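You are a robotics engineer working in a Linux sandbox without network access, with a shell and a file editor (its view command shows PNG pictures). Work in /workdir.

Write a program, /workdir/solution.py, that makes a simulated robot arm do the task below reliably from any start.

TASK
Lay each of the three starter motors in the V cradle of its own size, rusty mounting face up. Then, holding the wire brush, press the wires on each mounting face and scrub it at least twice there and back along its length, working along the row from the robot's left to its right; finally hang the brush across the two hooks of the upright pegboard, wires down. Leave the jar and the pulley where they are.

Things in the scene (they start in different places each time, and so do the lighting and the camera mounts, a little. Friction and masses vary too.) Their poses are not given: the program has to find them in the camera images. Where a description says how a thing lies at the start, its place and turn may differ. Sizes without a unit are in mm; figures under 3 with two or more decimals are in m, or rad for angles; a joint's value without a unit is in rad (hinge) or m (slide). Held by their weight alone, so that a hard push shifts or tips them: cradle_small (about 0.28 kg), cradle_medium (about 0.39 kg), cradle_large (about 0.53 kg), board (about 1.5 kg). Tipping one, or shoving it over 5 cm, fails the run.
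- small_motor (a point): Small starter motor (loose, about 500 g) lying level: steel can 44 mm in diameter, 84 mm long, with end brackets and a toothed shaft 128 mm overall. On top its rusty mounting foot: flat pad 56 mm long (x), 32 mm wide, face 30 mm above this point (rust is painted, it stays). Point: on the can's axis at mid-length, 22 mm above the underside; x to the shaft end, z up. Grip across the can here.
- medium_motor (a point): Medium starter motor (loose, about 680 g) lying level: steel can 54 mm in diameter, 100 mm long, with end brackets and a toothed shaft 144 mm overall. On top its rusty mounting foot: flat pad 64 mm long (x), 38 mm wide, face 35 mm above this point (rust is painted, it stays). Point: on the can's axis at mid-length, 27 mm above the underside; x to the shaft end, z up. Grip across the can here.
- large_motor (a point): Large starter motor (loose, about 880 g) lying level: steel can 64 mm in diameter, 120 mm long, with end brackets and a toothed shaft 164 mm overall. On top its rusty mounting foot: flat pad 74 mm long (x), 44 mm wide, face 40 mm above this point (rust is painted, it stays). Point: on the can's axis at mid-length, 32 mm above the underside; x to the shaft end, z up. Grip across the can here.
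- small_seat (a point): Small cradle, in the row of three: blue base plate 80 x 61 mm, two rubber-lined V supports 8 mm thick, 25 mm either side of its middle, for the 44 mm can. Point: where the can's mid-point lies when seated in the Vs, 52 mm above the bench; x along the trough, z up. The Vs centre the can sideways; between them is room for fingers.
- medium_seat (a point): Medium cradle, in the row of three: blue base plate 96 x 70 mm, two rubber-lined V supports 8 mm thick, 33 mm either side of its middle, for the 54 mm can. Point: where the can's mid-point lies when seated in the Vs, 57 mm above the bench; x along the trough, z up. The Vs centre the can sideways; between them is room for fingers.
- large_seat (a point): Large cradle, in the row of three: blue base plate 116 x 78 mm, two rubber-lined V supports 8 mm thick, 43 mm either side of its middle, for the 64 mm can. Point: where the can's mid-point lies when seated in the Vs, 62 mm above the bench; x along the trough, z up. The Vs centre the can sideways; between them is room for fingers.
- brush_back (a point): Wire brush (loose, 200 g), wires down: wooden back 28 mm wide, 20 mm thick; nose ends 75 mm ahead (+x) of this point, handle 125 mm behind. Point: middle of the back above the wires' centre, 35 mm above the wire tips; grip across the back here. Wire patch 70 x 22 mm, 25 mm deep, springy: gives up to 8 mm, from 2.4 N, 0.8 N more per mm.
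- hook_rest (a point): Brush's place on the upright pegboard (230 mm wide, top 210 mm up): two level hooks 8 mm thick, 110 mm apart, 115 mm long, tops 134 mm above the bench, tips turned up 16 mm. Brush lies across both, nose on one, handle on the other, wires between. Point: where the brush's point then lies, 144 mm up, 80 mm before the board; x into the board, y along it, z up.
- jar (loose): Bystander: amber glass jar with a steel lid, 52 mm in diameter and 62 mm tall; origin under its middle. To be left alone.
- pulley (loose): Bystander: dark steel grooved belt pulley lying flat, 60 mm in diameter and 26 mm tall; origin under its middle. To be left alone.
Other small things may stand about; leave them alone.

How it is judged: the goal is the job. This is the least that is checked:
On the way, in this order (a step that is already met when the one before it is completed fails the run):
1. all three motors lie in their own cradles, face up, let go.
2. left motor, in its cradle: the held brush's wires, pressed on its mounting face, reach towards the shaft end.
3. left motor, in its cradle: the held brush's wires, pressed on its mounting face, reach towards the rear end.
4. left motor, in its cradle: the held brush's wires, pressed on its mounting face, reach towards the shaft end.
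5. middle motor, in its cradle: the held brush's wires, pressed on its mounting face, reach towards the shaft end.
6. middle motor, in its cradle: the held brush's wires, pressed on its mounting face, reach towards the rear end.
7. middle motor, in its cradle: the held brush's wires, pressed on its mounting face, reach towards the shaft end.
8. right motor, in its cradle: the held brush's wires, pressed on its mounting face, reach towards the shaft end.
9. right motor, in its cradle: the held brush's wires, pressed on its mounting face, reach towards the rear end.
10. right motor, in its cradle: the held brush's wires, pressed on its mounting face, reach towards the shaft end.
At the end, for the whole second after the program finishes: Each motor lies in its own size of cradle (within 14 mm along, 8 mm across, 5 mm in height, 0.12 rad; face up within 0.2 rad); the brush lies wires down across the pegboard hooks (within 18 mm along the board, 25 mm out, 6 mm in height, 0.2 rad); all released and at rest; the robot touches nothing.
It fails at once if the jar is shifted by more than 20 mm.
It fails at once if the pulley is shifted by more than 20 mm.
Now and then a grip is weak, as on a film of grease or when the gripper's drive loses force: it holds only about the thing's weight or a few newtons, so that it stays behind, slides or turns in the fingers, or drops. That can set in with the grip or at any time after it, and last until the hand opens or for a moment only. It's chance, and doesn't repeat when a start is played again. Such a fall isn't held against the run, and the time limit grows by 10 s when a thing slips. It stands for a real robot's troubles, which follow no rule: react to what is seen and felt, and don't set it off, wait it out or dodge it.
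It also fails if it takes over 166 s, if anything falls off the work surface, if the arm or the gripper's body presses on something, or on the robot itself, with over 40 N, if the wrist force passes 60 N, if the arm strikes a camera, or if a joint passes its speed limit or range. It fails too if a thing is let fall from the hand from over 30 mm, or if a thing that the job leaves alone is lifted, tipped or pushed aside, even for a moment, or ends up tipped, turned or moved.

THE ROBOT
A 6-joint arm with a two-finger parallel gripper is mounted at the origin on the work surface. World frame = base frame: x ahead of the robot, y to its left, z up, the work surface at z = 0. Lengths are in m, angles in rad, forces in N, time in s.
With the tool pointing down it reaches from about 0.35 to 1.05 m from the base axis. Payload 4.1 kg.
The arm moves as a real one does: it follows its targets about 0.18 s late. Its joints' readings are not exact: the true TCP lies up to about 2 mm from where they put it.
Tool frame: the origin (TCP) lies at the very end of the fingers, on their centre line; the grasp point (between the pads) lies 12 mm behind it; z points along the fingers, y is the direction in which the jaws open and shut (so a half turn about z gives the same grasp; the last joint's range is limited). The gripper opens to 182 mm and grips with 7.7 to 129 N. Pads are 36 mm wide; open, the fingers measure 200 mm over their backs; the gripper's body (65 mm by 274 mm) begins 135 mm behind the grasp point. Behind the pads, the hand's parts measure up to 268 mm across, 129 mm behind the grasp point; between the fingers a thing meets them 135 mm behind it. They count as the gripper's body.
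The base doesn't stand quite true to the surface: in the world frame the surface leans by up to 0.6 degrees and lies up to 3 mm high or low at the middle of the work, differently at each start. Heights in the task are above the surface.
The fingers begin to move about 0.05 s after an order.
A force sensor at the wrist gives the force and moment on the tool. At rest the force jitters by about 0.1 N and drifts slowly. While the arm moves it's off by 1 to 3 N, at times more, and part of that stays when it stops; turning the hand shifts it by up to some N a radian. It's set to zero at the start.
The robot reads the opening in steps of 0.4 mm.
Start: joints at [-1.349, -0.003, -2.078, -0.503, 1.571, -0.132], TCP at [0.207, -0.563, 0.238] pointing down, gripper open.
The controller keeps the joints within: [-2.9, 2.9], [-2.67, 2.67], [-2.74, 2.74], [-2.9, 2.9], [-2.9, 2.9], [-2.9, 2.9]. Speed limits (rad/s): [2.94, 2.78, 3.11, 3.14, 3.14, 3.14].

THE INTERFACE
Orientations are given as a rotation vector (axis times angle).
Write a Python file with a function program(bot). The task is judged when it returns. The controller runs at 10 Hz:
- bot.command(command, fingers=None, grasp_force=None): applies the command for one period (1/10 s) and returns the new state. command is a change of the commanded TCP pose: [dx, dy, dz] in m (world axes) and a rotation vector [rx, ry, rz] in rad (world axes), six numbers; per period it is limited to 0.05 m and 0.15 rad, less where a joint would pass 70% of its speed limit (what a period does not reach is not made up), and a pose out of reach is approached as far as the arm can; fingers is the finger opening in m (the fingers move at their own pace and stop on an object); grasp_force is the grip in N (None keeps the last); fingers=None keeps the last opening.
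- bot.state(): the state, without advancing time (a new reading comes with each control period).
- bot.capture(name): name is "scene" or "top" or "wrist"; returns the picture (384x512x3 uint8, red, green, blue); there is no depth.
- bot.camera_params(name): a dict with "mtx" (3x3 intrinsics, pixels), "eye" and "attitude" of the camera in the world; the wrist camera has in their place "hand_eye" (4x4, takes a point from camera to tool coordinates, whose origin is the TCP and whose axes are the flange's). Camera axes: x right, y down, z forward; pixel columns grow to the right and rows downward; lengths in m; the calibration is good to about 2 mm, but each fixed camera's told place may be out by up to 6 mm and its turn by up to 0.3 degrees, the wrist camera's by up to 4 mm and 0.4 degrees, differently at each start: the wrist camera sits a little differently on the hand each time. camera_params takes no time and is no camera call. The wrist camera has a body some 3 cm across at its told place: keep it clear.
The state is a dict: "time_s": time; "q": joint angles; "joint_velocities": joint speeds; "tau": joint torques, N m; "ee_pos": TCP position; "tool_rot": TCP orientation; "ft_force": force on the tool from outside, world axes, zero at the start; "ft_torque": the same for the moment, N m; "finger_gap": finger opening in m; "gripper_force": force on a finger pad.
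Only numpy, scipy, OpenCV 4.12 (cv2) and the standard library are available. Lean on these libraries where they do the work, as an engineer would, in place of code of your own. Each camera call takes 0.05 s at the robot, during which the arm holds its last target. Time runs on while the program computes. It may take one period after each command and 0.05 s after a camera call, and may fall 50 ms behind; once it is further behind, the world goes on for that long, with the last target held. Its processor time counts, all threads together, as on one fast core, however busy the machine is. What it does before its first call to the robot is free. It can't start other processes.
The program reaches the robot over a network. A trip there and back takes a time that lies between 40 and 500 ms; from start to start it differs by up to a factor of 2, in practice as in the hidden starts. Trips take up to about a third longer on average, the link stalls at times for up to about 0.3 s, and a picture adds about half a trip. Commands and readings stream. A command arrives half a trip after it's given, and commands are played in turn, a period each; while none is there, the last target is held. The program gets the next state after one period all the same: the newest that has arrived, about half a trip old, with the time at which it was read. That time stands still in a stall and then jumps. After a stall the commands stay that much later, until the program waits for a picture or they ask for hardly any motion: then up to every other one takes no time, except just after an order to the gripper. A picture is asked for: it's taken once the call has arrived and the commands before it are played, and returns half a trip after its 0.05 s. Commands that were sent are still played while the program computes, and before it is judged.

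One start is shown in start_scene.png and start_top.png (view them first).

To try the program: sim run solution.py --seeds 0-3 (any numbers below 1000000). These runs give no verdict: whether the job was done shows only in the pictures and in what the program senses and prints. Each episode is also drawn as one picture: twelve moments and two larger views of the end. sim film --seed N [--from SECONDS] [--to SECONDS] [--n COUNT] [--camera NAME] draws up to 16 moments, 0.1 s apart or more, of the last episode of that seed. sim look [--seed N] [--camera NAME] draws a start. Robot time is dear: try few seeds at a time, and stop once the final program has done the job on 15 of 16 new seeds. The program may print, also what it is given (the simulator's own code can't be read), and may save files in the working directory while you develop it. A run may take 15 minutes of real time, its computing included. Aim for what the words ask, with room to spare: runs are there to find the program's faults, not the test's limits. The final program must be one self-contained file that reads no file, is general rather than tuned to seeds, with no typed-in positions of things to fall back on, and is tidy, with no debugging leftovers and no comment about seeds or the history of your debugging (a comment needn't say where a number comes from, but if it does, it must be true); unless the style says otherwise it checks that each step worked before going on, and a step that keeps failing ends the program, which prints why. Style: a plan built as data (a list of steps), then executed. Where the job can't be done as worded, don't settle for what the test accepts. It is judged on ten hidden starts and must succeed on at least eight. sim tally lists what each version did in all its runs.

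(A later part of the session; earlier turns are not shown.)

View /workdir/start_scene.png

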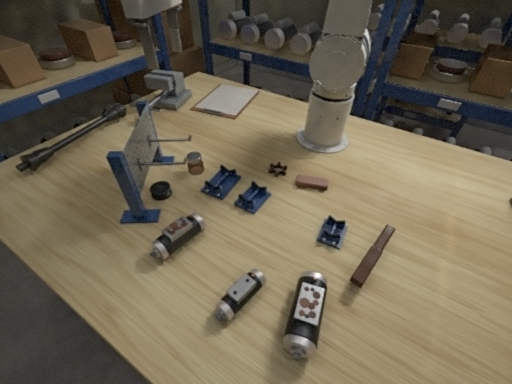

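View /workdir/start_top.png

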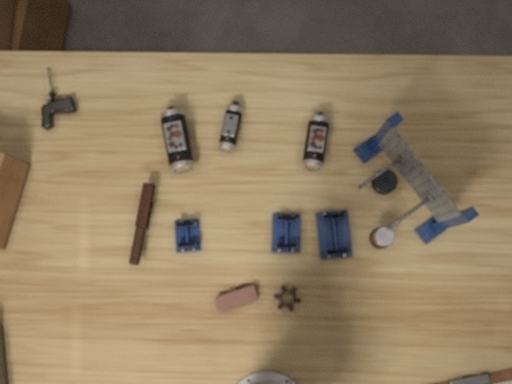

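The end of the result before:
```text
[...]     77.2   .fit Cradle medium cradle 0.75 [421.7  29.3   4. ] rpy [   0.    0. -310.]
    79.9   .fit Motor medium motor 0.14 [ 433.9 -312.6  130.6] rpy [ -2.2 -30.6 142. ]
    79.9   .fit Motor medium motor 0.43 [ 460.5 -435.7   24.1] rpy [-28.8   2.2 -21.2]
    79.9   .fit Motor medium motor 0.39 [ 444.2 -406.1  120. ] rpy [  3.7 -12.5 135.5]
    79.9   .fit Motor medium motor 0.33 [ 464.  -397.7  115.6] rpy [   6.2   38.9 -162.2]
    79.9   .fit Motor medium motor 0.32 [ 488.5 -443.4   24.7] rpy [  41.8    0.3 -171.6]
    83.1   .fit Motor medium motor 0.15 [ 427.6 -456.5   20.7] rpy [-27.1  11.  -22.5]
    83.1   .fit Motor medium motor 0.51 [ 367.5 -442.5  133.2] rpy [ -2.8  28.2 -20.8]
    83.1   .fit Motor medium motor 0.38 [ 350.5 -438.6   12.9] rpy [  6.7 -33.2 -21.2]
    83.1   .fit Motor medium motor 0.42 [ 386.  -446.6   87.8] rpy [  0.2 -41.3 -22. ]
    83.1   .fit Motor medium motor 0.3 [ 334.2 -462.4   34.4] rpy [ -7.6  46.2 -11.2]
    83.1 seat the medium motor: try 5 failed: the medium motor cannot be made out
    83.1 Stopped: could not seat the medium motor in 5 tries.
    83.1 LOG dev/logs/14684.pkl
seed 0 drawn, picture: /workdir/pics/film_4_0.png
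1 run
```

```bash
cd /workdir; cat > dev/lg.py <<'E'
import sys,pickle,numpy as np
from scipy.spatial.transform import Rotation as R
L=pickle.load(open(f'dev/logs/{sys.argv[1]}.pkl','rb'));t0,t1=map(float,sys.argv[2:4]);st=int(sys.argv[4]) if len(sys.argv)>4 else 1
f=lambda a,k=1:' '.join(f'{x*k:.1f}' for x in a)
for T,s in L['log'][::st]:
    t=s['time_s']
    if t0<t<t1: print(f'{t:.2f}',f(T[:3,3],1e3),'|',f(s['ee_pos']-T[:3,3],1e3),'|',f([(R.from_rotvec(s['tool_rot']).inv()*R.from_matrix(T[:3,:3])).magnitude(),abs(s['joint_velocities']).max()],1e3),'|',f(s['ft_force']),'|',f([s['finger_gap']*1e3,s['gripper_force']]))
E
python3 dev/lg.py 14684 15.5 28 3; echo;  python3 dev/lg.py 14684 36 40.3;echo; python3 dev/lg.py 14684 49 60 3
```

```text
15.53 606.9 143.5 130.0 | -0.6 -0.9 1.1 | 2.9 14.9 | -2.4 -1.2 -0.3 | 70.1 0.0
16.03 625.4 153.4 130.0 | -18.3 -10.7 0.7 | 3.4 19.8 | -2.1 -2.0 -0.1 | 58.0 0.0
16.33 673.1 179.0 130.0 | -42.0 -23.3 1.2 | 9.3 433.5 | -2.4 -1.3 0.1 | 56.9 0.0
16.64 678.4 181.9 130.0 | -4.7 -4.0 0.2 | 4.6 196.5 | -1.1 -0.1 0.0 | 56.9 0.0
16.94 678.4 181.9 130.0 | -0.5 -0.9 0.4 | 1.7 9.8 | -2.2 -1.3 -0.3 | 56.9 0.0
17.23 678.4 181.9 124.2 | 0.0 -0.5 6.8 | 1.8 4.0 | -2.2 -1.3 0.2 | 56.9 0.0
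17.54 678.4 181.9 98.9 | 2.5 -0.1 25.8 | 3.7 169.3 | -2.1 -0.7 -0.0 | 56.9 0.0
17.82 678.4 181.9 64.0 | 1.4 -0.2 34.1 | 2.6 249.7 | -1.9 -1.1 0.1 | 56.9 0.0
18.13 678.4 181.9 31.0 | 0.2 -0.4 30.4 | 1.0 267.4 | -2.5 -1.0 -0.2 | 56.9 0.0
18.43 678.4 181.9 11.5 | -0.1 -0.5 18.0 | 0.5 191.3 | -2.4 -1.0 0.2 | 56.9 0.0
18.73 678.4 181.9 10.0 | -0.2 -0.5 2.2 | 0.4 51.5 | -2.2 -0.8 -0.4 | 56.9 0.0
19.04 678.4 181.9 10.0 | 0.4 -0.4 1.3 | 2.3 1.8 | -1.9 -1.3 -0.2 | 51.5 0.0
19.33 678.4 181.9 12.6 | 0.4 -0.2 -1.3 | 2.4 5.1 | -2.4 -0.9 -0.2 | 43.8 30.0
19.63 678.4 181.9 20.0 | 0.2 -0.2 -8.3 | 2.0 64.9 | -1.0 -0.5 -3.5 | 43.8 30.0
19.93 678.4 181.9 20.0 | -0.3 -0.3 -0.5 | 1.4 23.3 | -2.2 -0.8 -4.3 | 43.8 30.0
20.24 678.4 181.9 20.0 | -0.6 -0.3 0.0 | 0.6 4.2 | -2.1 -0.8 -4.2 | 43.8 30.0
20.53 678.4 181.9 52.8 | -1.5 -0.4 -31.2 | 2.0 107.9 | -1.7 -1.0 -5.3 | 43.8 30.0
20.84 678.4 181.9 98.7 | -4.3 -0.8 -42.0 | 5.8 363.6 | -2.3 -1.1 -4.6 | 43.8 30.0
21.14 671.2 168.9 103.6 | 5.9 12.6 -4.2 | 11.3 128.3 | -1.7 -0.5 -2.8 | 43.8 30.0
21.44 639.4 111.1 105.0 | 29.0 57.1 0.6 | 49.6 326.4 | -2.5 0.8 -5.0 | 43.8 30.0
21.73 593.1 27.2 107.0 | 41.9 79.8 -1.3 | 68.5 446.1 | -1.3 0.4 -4.2 | 43.8 30.0
22.03 544.8 -60.4 109.0 | 44.7 83.7 -1.1 | 72.4 528.7 | -2.4 -0.1 -3.7 | 43.8 30.0
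22.33 506.8 -129.4 110.7 | 35.7 66.8 -0.7 | 57.6 544.1 | -1.3 -0.4 -3.9 | 43.8 30.0
22.62 491.4 -157.4 111.3 | 15.7 30.3 0.2 | 25.1 364.8 | -3.1 -2.0 -4.4 | 43.8 30.0
22.93 491.4 -157.4 111.3 | 1.4 2.5 0.8 | 3.4 49.1 | -2.2 -1.0 -4.1 | 43.8 30.0
23.23 491.4 -157.4 93.7 | 0.4 0.2 18.3 | 1.9 41.2 | -2.1 -0.3 -4.5 | 43.8 30.0
23.53 491.4 -157.4 61.3 | 2.5 -1.4 32.7 | 10.4 451.4 | -1.6 0.1 -4.6 | 43.8 30.0
23.81 491.4 -157.4 61.3 | -0.5 0.0 3.0 | 0.7 115.1 | -1.8 -0.2 -5.6 | 43.8 10.9
24.06 491.3 -157.3 59.2 | 1.0 -0.8 4.4 | 4.2 9.0 | -1.8 -0.5 -4.7 | 43.8 10.9
24.44 491.1 -157.1 55.6 | 0.9 -0.9 6.8 | 2.4 16.1 | -1.9 -0.7 -4.1 | 43.8 10.9
24.73 490.9 -156.9 51.7 | 0.0 -0.6 5.7 | 0.9 61.8 | -2.5 -0.6 -4.3 | 43.8 10.9
25.03 491.1 -156.8 49.0 | -0.4 -1.1 4.3 | 1.4 42.4 | -1.6 -0.5 -4.5 | 43.8 10.9
25.33 491.4 -156.5 47.2 | -0.5 -1.4 3.2 | 1.6 26.3 | -2.1 -0.4 -4.5 | 43.8 10.9
25.63 491.6 -156.3 45.7 | -0.5 -1.8 2.7 | 1.6 18.0 | -1.8 -0.7 -4.1 | 43.8 10.9
25.93 491.7 -156.0 44.2 | -0.5 -2.2 2.7 | 1.7 18.6 | -1.7 -0.8 -3.9 | 43.8 10.9
26.23 491.8 -155.6 42.7 | -0.6 -2.5 2.6 | 2.6 20.2 | -1.9 -0.8 -4.3 | 43.8 10.9
26.53 491.9 -155.3 41.2 | -0.7 -2.8 2.6 | 3.5 19.1 | -1.9 -0.6 -4.3 | 43.8 10.9
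26.83 491.9 -155.2 39.7 | -0.1 -1.1 2.6 | 1.6 20.6 | -1.9 -0.7 -4.2 | 43.8 10.9
27.12 491.8 -155.6 38.7 | 0.1 -0.4 2.2 | 1.6 18.9 | -1.7 -0.6 -4.6 | 43.8 10.9
27.43 491.6 -156.2 37.2 | 0.5 0.1 2.5 | 2.4 20.4 | -4.4 -1.1 2.0 | 43.8 10.9
27.74 491.6 -156.2 38.2 | 1.3 -0.2 1.1 | 4.4 24.2 | -2.2 -3.3 0.4 | 44.2 0.5

36.07 646.7 -113.8 110.0 | 0.6 -0.6 18.7 | 3.8 108.9 | -1.1 -0.1 0.1 | 67.2 0.0
36.17 646.7 -113.8 100.5 | 0.6 -0.6 23.3 | 3.4 174.8 | -1.4 -0.4 0.0 | 67.2 0.0
36.27 646.7 -113.8 89.9 | 0.4 -0.5 26.7 | 2.5 231.6 | -2.1 -0.5 -0.4 | 67.2 0.0
36.37 646.7 -113.8 78.8 | 0.2 -0.5 29.1 | 1.8 278.6 | -1.7 -1.0 -0.3 | 67.2 0.0
36.47 646.7 -113.8 67.4 | 0.2 -0.5 30.5 | 1.2 305.3 | -1.3 -0.3 -0.3 | 67.2 0.0
36.57 646.7 -113.8 56.2 | 0.0 -0.4 30.9 | 0.7 328.1 | -1.5 -0.0 -0.2 | 67.2 0.0
36.67 646.7 -113.8 45.7 | -0.5 -0.2 29.9 | 0.4 339.4 | -1.2 -0.5 -0.7 | 67.2 0.0
36.77 646.7 -113.8 36.1 | -1.7 0.2 26.4 | 2.6 343.3 | -1.6 0.2 -0.0 | 67.2 0.0
36.88 646.7 -113.8 28.0 | -3.4 0.7 22.4 | 5.6 326.9 | -1.9 -0.8 -0.6 | 67.2 0.0
36.97 646.7 -113.8 21.7 | -5.3 1.3 18.2 | 8.9 301.4 | -1.4 -0.4 -0.7 | 67.2 0.0
37.08 646.7 -113.8 17.6 | -6.1 1.6 12.0 | 10.3 252.3 | -2.1 -0.6 -0.6 | 67.2 0.0
37.17 646.7 -113.8 16.2 | -3.9 0.8 8.3 | 6.3 199.0 | -1.6 -0.6 -0.8 | 67.2 0.0
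37.27 646.7 -113.8 16.2 | -1.9 0.2 4.1 | 2.8 133.6 | -1.2 -0.6 -0.5 | 67.2 0.0
37.37 646.7 -113.8 16.2 | -1.1 -0.1 1.5 | 1.3 65.8 | -1.3 -0.4 -0.4 | 67.2 0.0
37.47 646.7 -113.8 16.2 | -0.5 -0.2 0.7 | 0.1 22.5 | -1.4 -0.2 -0.6 | 67.2 0.0
37.56 646.7 -113.8 16.2 | -0.1 -0.4 1.1 | 1.4 7.1 | -1.4 -0.4 -0.4 | 67.2 0.0
37.67 646.7 -113.8 16.2 | 0.2 -0.5 1.3 | 2.2 1.5 | -1.6 -0.7 -0.4 | 67.2 0.0
37.77 646.7 -113.8 16.2 | 0.3 -0.5 1.4 | 2.4 3.8 | -1.6 -0.6 -0.4 | 61.7 0.0
37.88 646.7 -113.8 16.2 | 0.4 -0.3 1.4 | 2.5 11.6 | -3.9 0.6 5.4 | 53.7 30.0
37.97 646.7 -113.8 16.2 | 0.5 -0.3 1.4 | 3.0 5.6 | -5.2 0.6 6.3 | 53.7 30.0
38.07 646.7 -113.8 18.8 | 0.4 -0.3 -1.5 | 2.6 3.1 | -1.8 0.1 1.0 | 53.7 16.4
38.17 646.7 -113.8 23.6 | 0.3 -0.2 -6.4 | 2.5 3.1 | -1.5 -0.3 0.7 | 53.7 16.1
38.26 646.7 -113.8 26.2 | 0.3 -0.2 -9.0 | 2.5 3.6 | -1.2 -0.1 -0.1 | 53.7 16.1
38.37 646.7 -113.8 26.2 | 0.5 -0.3 -7.3 | 1.4 118.2 | -1.5 -0.7 -2.6 | 53.7 16.1
38.48 646.7 -113.8 26.2 | 2.1 -0.8 -1.7 | 4.6 119.2 | -1.0 0.7 -1.7 | 53.7 16.1
38.57 646.7 -113.8 26.2 | 3.3 -1.2 2.0 | 7.9 54.2 | -1.0 1.0 -1.1 | 53.7 16.1
38.67 646.7 -113.8 26.2 | 3.5 -1.2 3.0 | 8.0 12.9 | -0.5 0.9 -1.6 | 53.7 16.1
38.77 646.7 -113.8 26.2 | 3.5 -1.2 2.9 | 7.8 4.7 | -1.0 0.4 1.3 | 53.7 16.1
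38.87 646.7 -113.8 26.2 | 2.4 -0.9 2.1 | 5.6 22.0 | -1.1 -1.2 1.1 | 53.7 16.1
38.97 646.7 -113.8 26.2 | 1.1 -0.6 1.2 | 3.2 11.4 | -1.1 -1.9 0.9 | 53.7 16.1
39.08 646.7 -113.8 26.2 | 0.6 -0.4 0.9 | 2.2 2.8 | -1.4 -2.2 1.0 | 53.7 16.1
39.17 646.7 -113.8 26.2 | 0.4 -0.3 0.7 | 1.8 2.5 | -1.5 -2.0 1.1 | 53.7 16.1
39.27 646.7 -113.8 26.2 | 0.2 -0.3 0.6 | 1.5 3.0 | -1.5 -2.3 1.1 | 53.7 16.1
39.37 646.7 -113.8 26.2 | 0.2 -0.3 0.6 | 1.5 6.4 | -1.1 -1.3 -1.6 | 53.7 12.7
39.47 646.7 -113.8 25.2 | 0.2 -0.2 1.6 | 1.1 5.8 | -0.5 -0.6 -2.7 | 53.7 12.7
39.57 646.6 -113.8 24.4 | 0.2 -0.3 2.4 | 1.0 2.4 | -0.7 -0.5 -3.0 | 53.7 12.7
39.66 646.6 -113.7 23.6 | 0.2 -0.3 3.2 | 1.0 1.6 | -0.6 -0.5 -2.9 | 53.7 12.7
39.77 646.6 -113.7 23.0 | 0.2 -0.3 3.8 | 1.0 2.5 | -0.7 -0.5 -2.9 | 53.7 12.7
39.88 646.6 -113.7 22.4 | 0.3 -0.4 4.3 | 1.5 40.4 | -5.4 0.8 7.2 | 53.7 12.7
39.97 646.6 -113.7 23.4 | 0.6 -0.5 3.3 | 3.4 40.1 | -7.7 1.4 16.4 | 53.7 12.7
40.07 646.6 -113.7 23.4 | 0.9 -0.5 3.3 | 5.0 18.6 | -9.1 1.8 21.4 | 53.7 12.7
40.17 646.6 -113.7 23.4 | 0.8 -0.5 3.0 | 4.6 10.9 | -0.0 0.1 0.5 | 57.7 0.0
40.27 646.6 -113.7 23.4 | 0.6 -0.5 2.7 | 4.1 9.5 | -1.2 -0.4 -0.0 | 66.1 0.0

49.04 647.0 -114.4 16.2 | 1.0 -0.3 2.1 | 1.5 7.7 | -2.2 -0.2 1.9 | 53.7 30.0
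49.35 647.0 -114.4 23.6 | 1.1 -0.4 -5.3 | 2.1 3.2 | -5.3 0.8 6.9 | 53.7 30.0
49.64 647.0 -114.4 26.2 | 2.0 -0.7 -2.7 | 1.8 126.0 | -1.6 -0.3 -6.7 | 53.7 30.0
49.94 647.0 -114.4 26.2 | 3.7 -1.2 3.2 | 5.7 8.3 | -0.7 -0.7 -6.3 | 53.7 30.0
50.24 647.0 -114.4 26.2 | 1.0 -0.3 1.3 | 0.8 3.5 | -1.7 -0.3 -6.6 | 53.7 30.0
50.55 647.0 -114.4 44.5 | 1.0 -0.3 -16.4 | 1.2 25.6 | -1.2 -0.2 -6.5 | 53.7 30.0
50.73 647.0 -114.4 100.2 | -0.4 0.1 -66.0 | 4.5 299.1 | -1.6 0.1 -8.0 | 53.7 30.0
51.15 642.7 -111.6 118.5 | 5.2 -3.1 -23.4 | 5.7 422.1 | -1.8 -0.3 -7.6 | 53.7 30.0
51.45 590.0 -77.2 118.5 | 55.3 -36.5 3.1 | 77.3 151.3 | 0.9 -0.9 -4.6 | 53.7 30.0
51.74 509.9 -24.7 118.5 | 88.9 -60.1 -2.8 | 128.2 578.2 | -1.1 -0.9 -6.0 | 53.7 30.0
52.04 443.5 18.7 118.5 | 79.3 -53.6 -3.0 | 116.6 575.7 | -3.3 -0.5 -6.7 | 53.7 30.0
52.34 427.2 29.3 118.5 | 61.0 -17.2 8.3 | 51.8 448.8 | -2.4 0.1 -6.1 | 53.7 30.0
52.65 427.2 29.3 118.5 | 53.9 1.4 15.2 | 42.5 54.4 | -1.5 -0.4 -6.3 | 53.7 30.0
52.94 427.2 29.3 118.5 | 52.7 1.1 13.8 | 47.3 4.7 | -1.7 -0.9 -6.5 | 53.7 30.0
53.24 427.2 29.3 118.5 | 52.9 1.1 14.7 | 45.6 3.2 | -1.6 -0.7 -6.3 | 53.7 30.0
53.55 427.2 29.3 118.5 | 52.9 1.1 14.7 | 45.6 3.1 | -1.6 -0.8 -6.5 | 53.7 30.0
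53.84 427.2 29.3 118.5 | 52.9 1.1 14.7 | 45.6 2.9 | -1.6 -0.6 -6.2 | 53.7 30.0
54.14 427.2 29.3 118.5 | 52.9 1.1 14.7 | 45.6 1.7 | -1.6 -0.8 -6.4 | 53.7 30.0
54.45 478.1 30.4 132.6 | 2.0 0.0 0.6 | 1.7 3.6 | -1.7 -0.7 -6.1 | 53.7 30.0
54.75 469.1 30.2 130.1 | 10.9 0.2 2.9 | 10.2 26.4 | -2.3 -0.5 -7.0 | 53.7 30.0
55.04 456.0 29.9 126.5 | 24.9 0.5 8.0 | 19.4 12.8 | -1.9 -1.0 -6.6 | 53.7 30.0
55.34 442.4 29.6 122.7 | 38.3 1.7 12.6 | 31.7 24.0 | -1.6 -1.1 -6.4 | 53.7 30.0
55.65 431.6 29.4 119.7 | 48.6 2.4 16.4 | 41.3 21.7 | -1.8 -1.0 -6.5 | 53.7 30.0
55.94 427.2 29.3 118.5 | 52.6 3.1 18.3 | 45.3 16.2 | -1.9 -0.8 -6.8 | 53.7 30.0
56.24 427.2 29.3 118.5 | 52.3 3.5 18.7 | 45.5 4.5 | -2.0 -1.0 -6.7 | 53.7 30.0
56.54 427.2 29.3 118.5 | 52.3 3.5 18.6 | 45.6 2.2 | -1.7 -1.1 -6.7 | 53.7 30.0
56.84 427.2 29.3 118.5 | 52.3 3.5 18.6 | 45.6 2.0 | -1.9 -1.0 -6.7 | 53.7 30.0
57.15 427.2 29.3 118.5 | 52.3 3.5 18.6 | 45.6 1.6 | -1.9 -0.9 -6.7 | 53.7 30.0
57.44 427.2 29.3 118.5 | 52.3 3.5 18.6 | 45.6 1.6 | -2.0 -0.8 -6.5 | 53.7 30.0
57.75 427.2 29.3 118.5 | 52.2 3.0 18.6 | 45.9 3.4 | -1.9 -0.9 -6.6 | 53.7 30.0
58.04 478.9 32.3 136.9 | 0.5 0.0 0.2 | 0.5 4.3 | -2.1 -1.1 -6.7 | 53.7 30.0
58.34 472.1 31.9 134.5 | 7.3 0.4 2.6 | 6.4 3.0 | -2.2 -0.9 -6.7 | 53.7 30.0
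58.65 460.2 31.2 130.2 | 19.3 1.1 7.1 | 16.6 20.8 | -1.7 -1.0 -5.8 | 53.7 30.0
58.95 446.5 30.4 125.3 | 32.7 1.9 11.8 | 29.7 7.4 | -2.0 -0.6 -6.8 | 53.7 30.0
59.25 434.5 29.7 121.1 | 44.4 2.6 16.0 | 41.0 7.2 | -1.9 -0.6 -6.7 | 53.7 30.0
59.54 427.7 29.4 118.7 | 51.0 3.3 18.4 | 47.6 12.7 | -2.1 -1.1 -6.5 | 53.7 30.0
59.84 405.2 21.8 121.5 | 73.3 11.5 15.6 | 42.9 1.4 | -1.8 -0.6 -6.4 | 53.7 30.0
```

```bash
cd /workdir; python3 - <<'E'
import pickle,numpy as np
from scipy.spatial.transform import Rotation as R
from scipy.optimize import least_squares
np.set_printoptions(precision=4,suppress=True)
S=[s for _,s in pickle.load(open('dev/logs/14684.pkl','rb'))['log']]+[x[2] for x in pickle.load(open('dev/ex2.pkl','rb'))['log']]
q=np.array([s['q'] for s in S]);p=np.array([s['ee_pos'] for s in S]);z=R.from_rotvec([s['tool_rot'] for s in S]).as_matrix()[:,:,2]
def res(x):
    L,a,h,l1,l2,o=x;W=p-L*z;r=np.hypot(W[:,0],W[:,1]);t=q[:,1]-q[:,2]+o
    return np.r_[r-a-l1*np.sin(q[:,1])-l2*np.sin(t),W[:,2]-h-l1*np.cos(q[:,1])-l2*np.cos(t)]
o=least_squares(res,[.4,0,.3,.4,.5,0]);print(o.x,np.abs(o.fun).max(),q.min(0),q.max(0))
L,a,h,l1,l2,of=o.x
for e in (2.74,2.70): print(np.sqrt(l1*l1+l2*l2+2*l1*l2*np.cos(e+of)))
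F=pickle.load(open('dev/layouts.pkl','rb'))
for k in ([0,1,2],[3,4,5],[6],[7]):
    P=np.array([f[i][1] for f in F for i in k]);y=np.arctan(P[:,1,0]/P[:,0,0]);print(P[:,:2,3].min(0),P[:,:2,3].max(0),y.min(),y.max())
E
```

```text
[0.2894 0.3205 0.3114 0.4331 0.3701 0.196 ] 0.09407560310473176 [-1.3495 -0.7319 -2.7429 -1.8009  0.9083 -2.2038] [ 0.8192  0.6799 -1.531   0.0293  1.6344  1.5858]
0.10350918453244365
0.116542979433717
[ 0.5647 -0.1413] [0.7163 0.3438] -0.2549331545543743 0.29741029419266185
[ 0.3875 -0.2072] [0.5236 0.232 ] -0.12349588829514144 0.18551415914256578
[0.3478 0.2574] [0.5233 0.4426] -0.5615497184309683 0.5164737984239745
[ 0.5642 -0.4413] [ 0.7148 -0.2897] -0.9790043905409258 -0.6760952187537174
```

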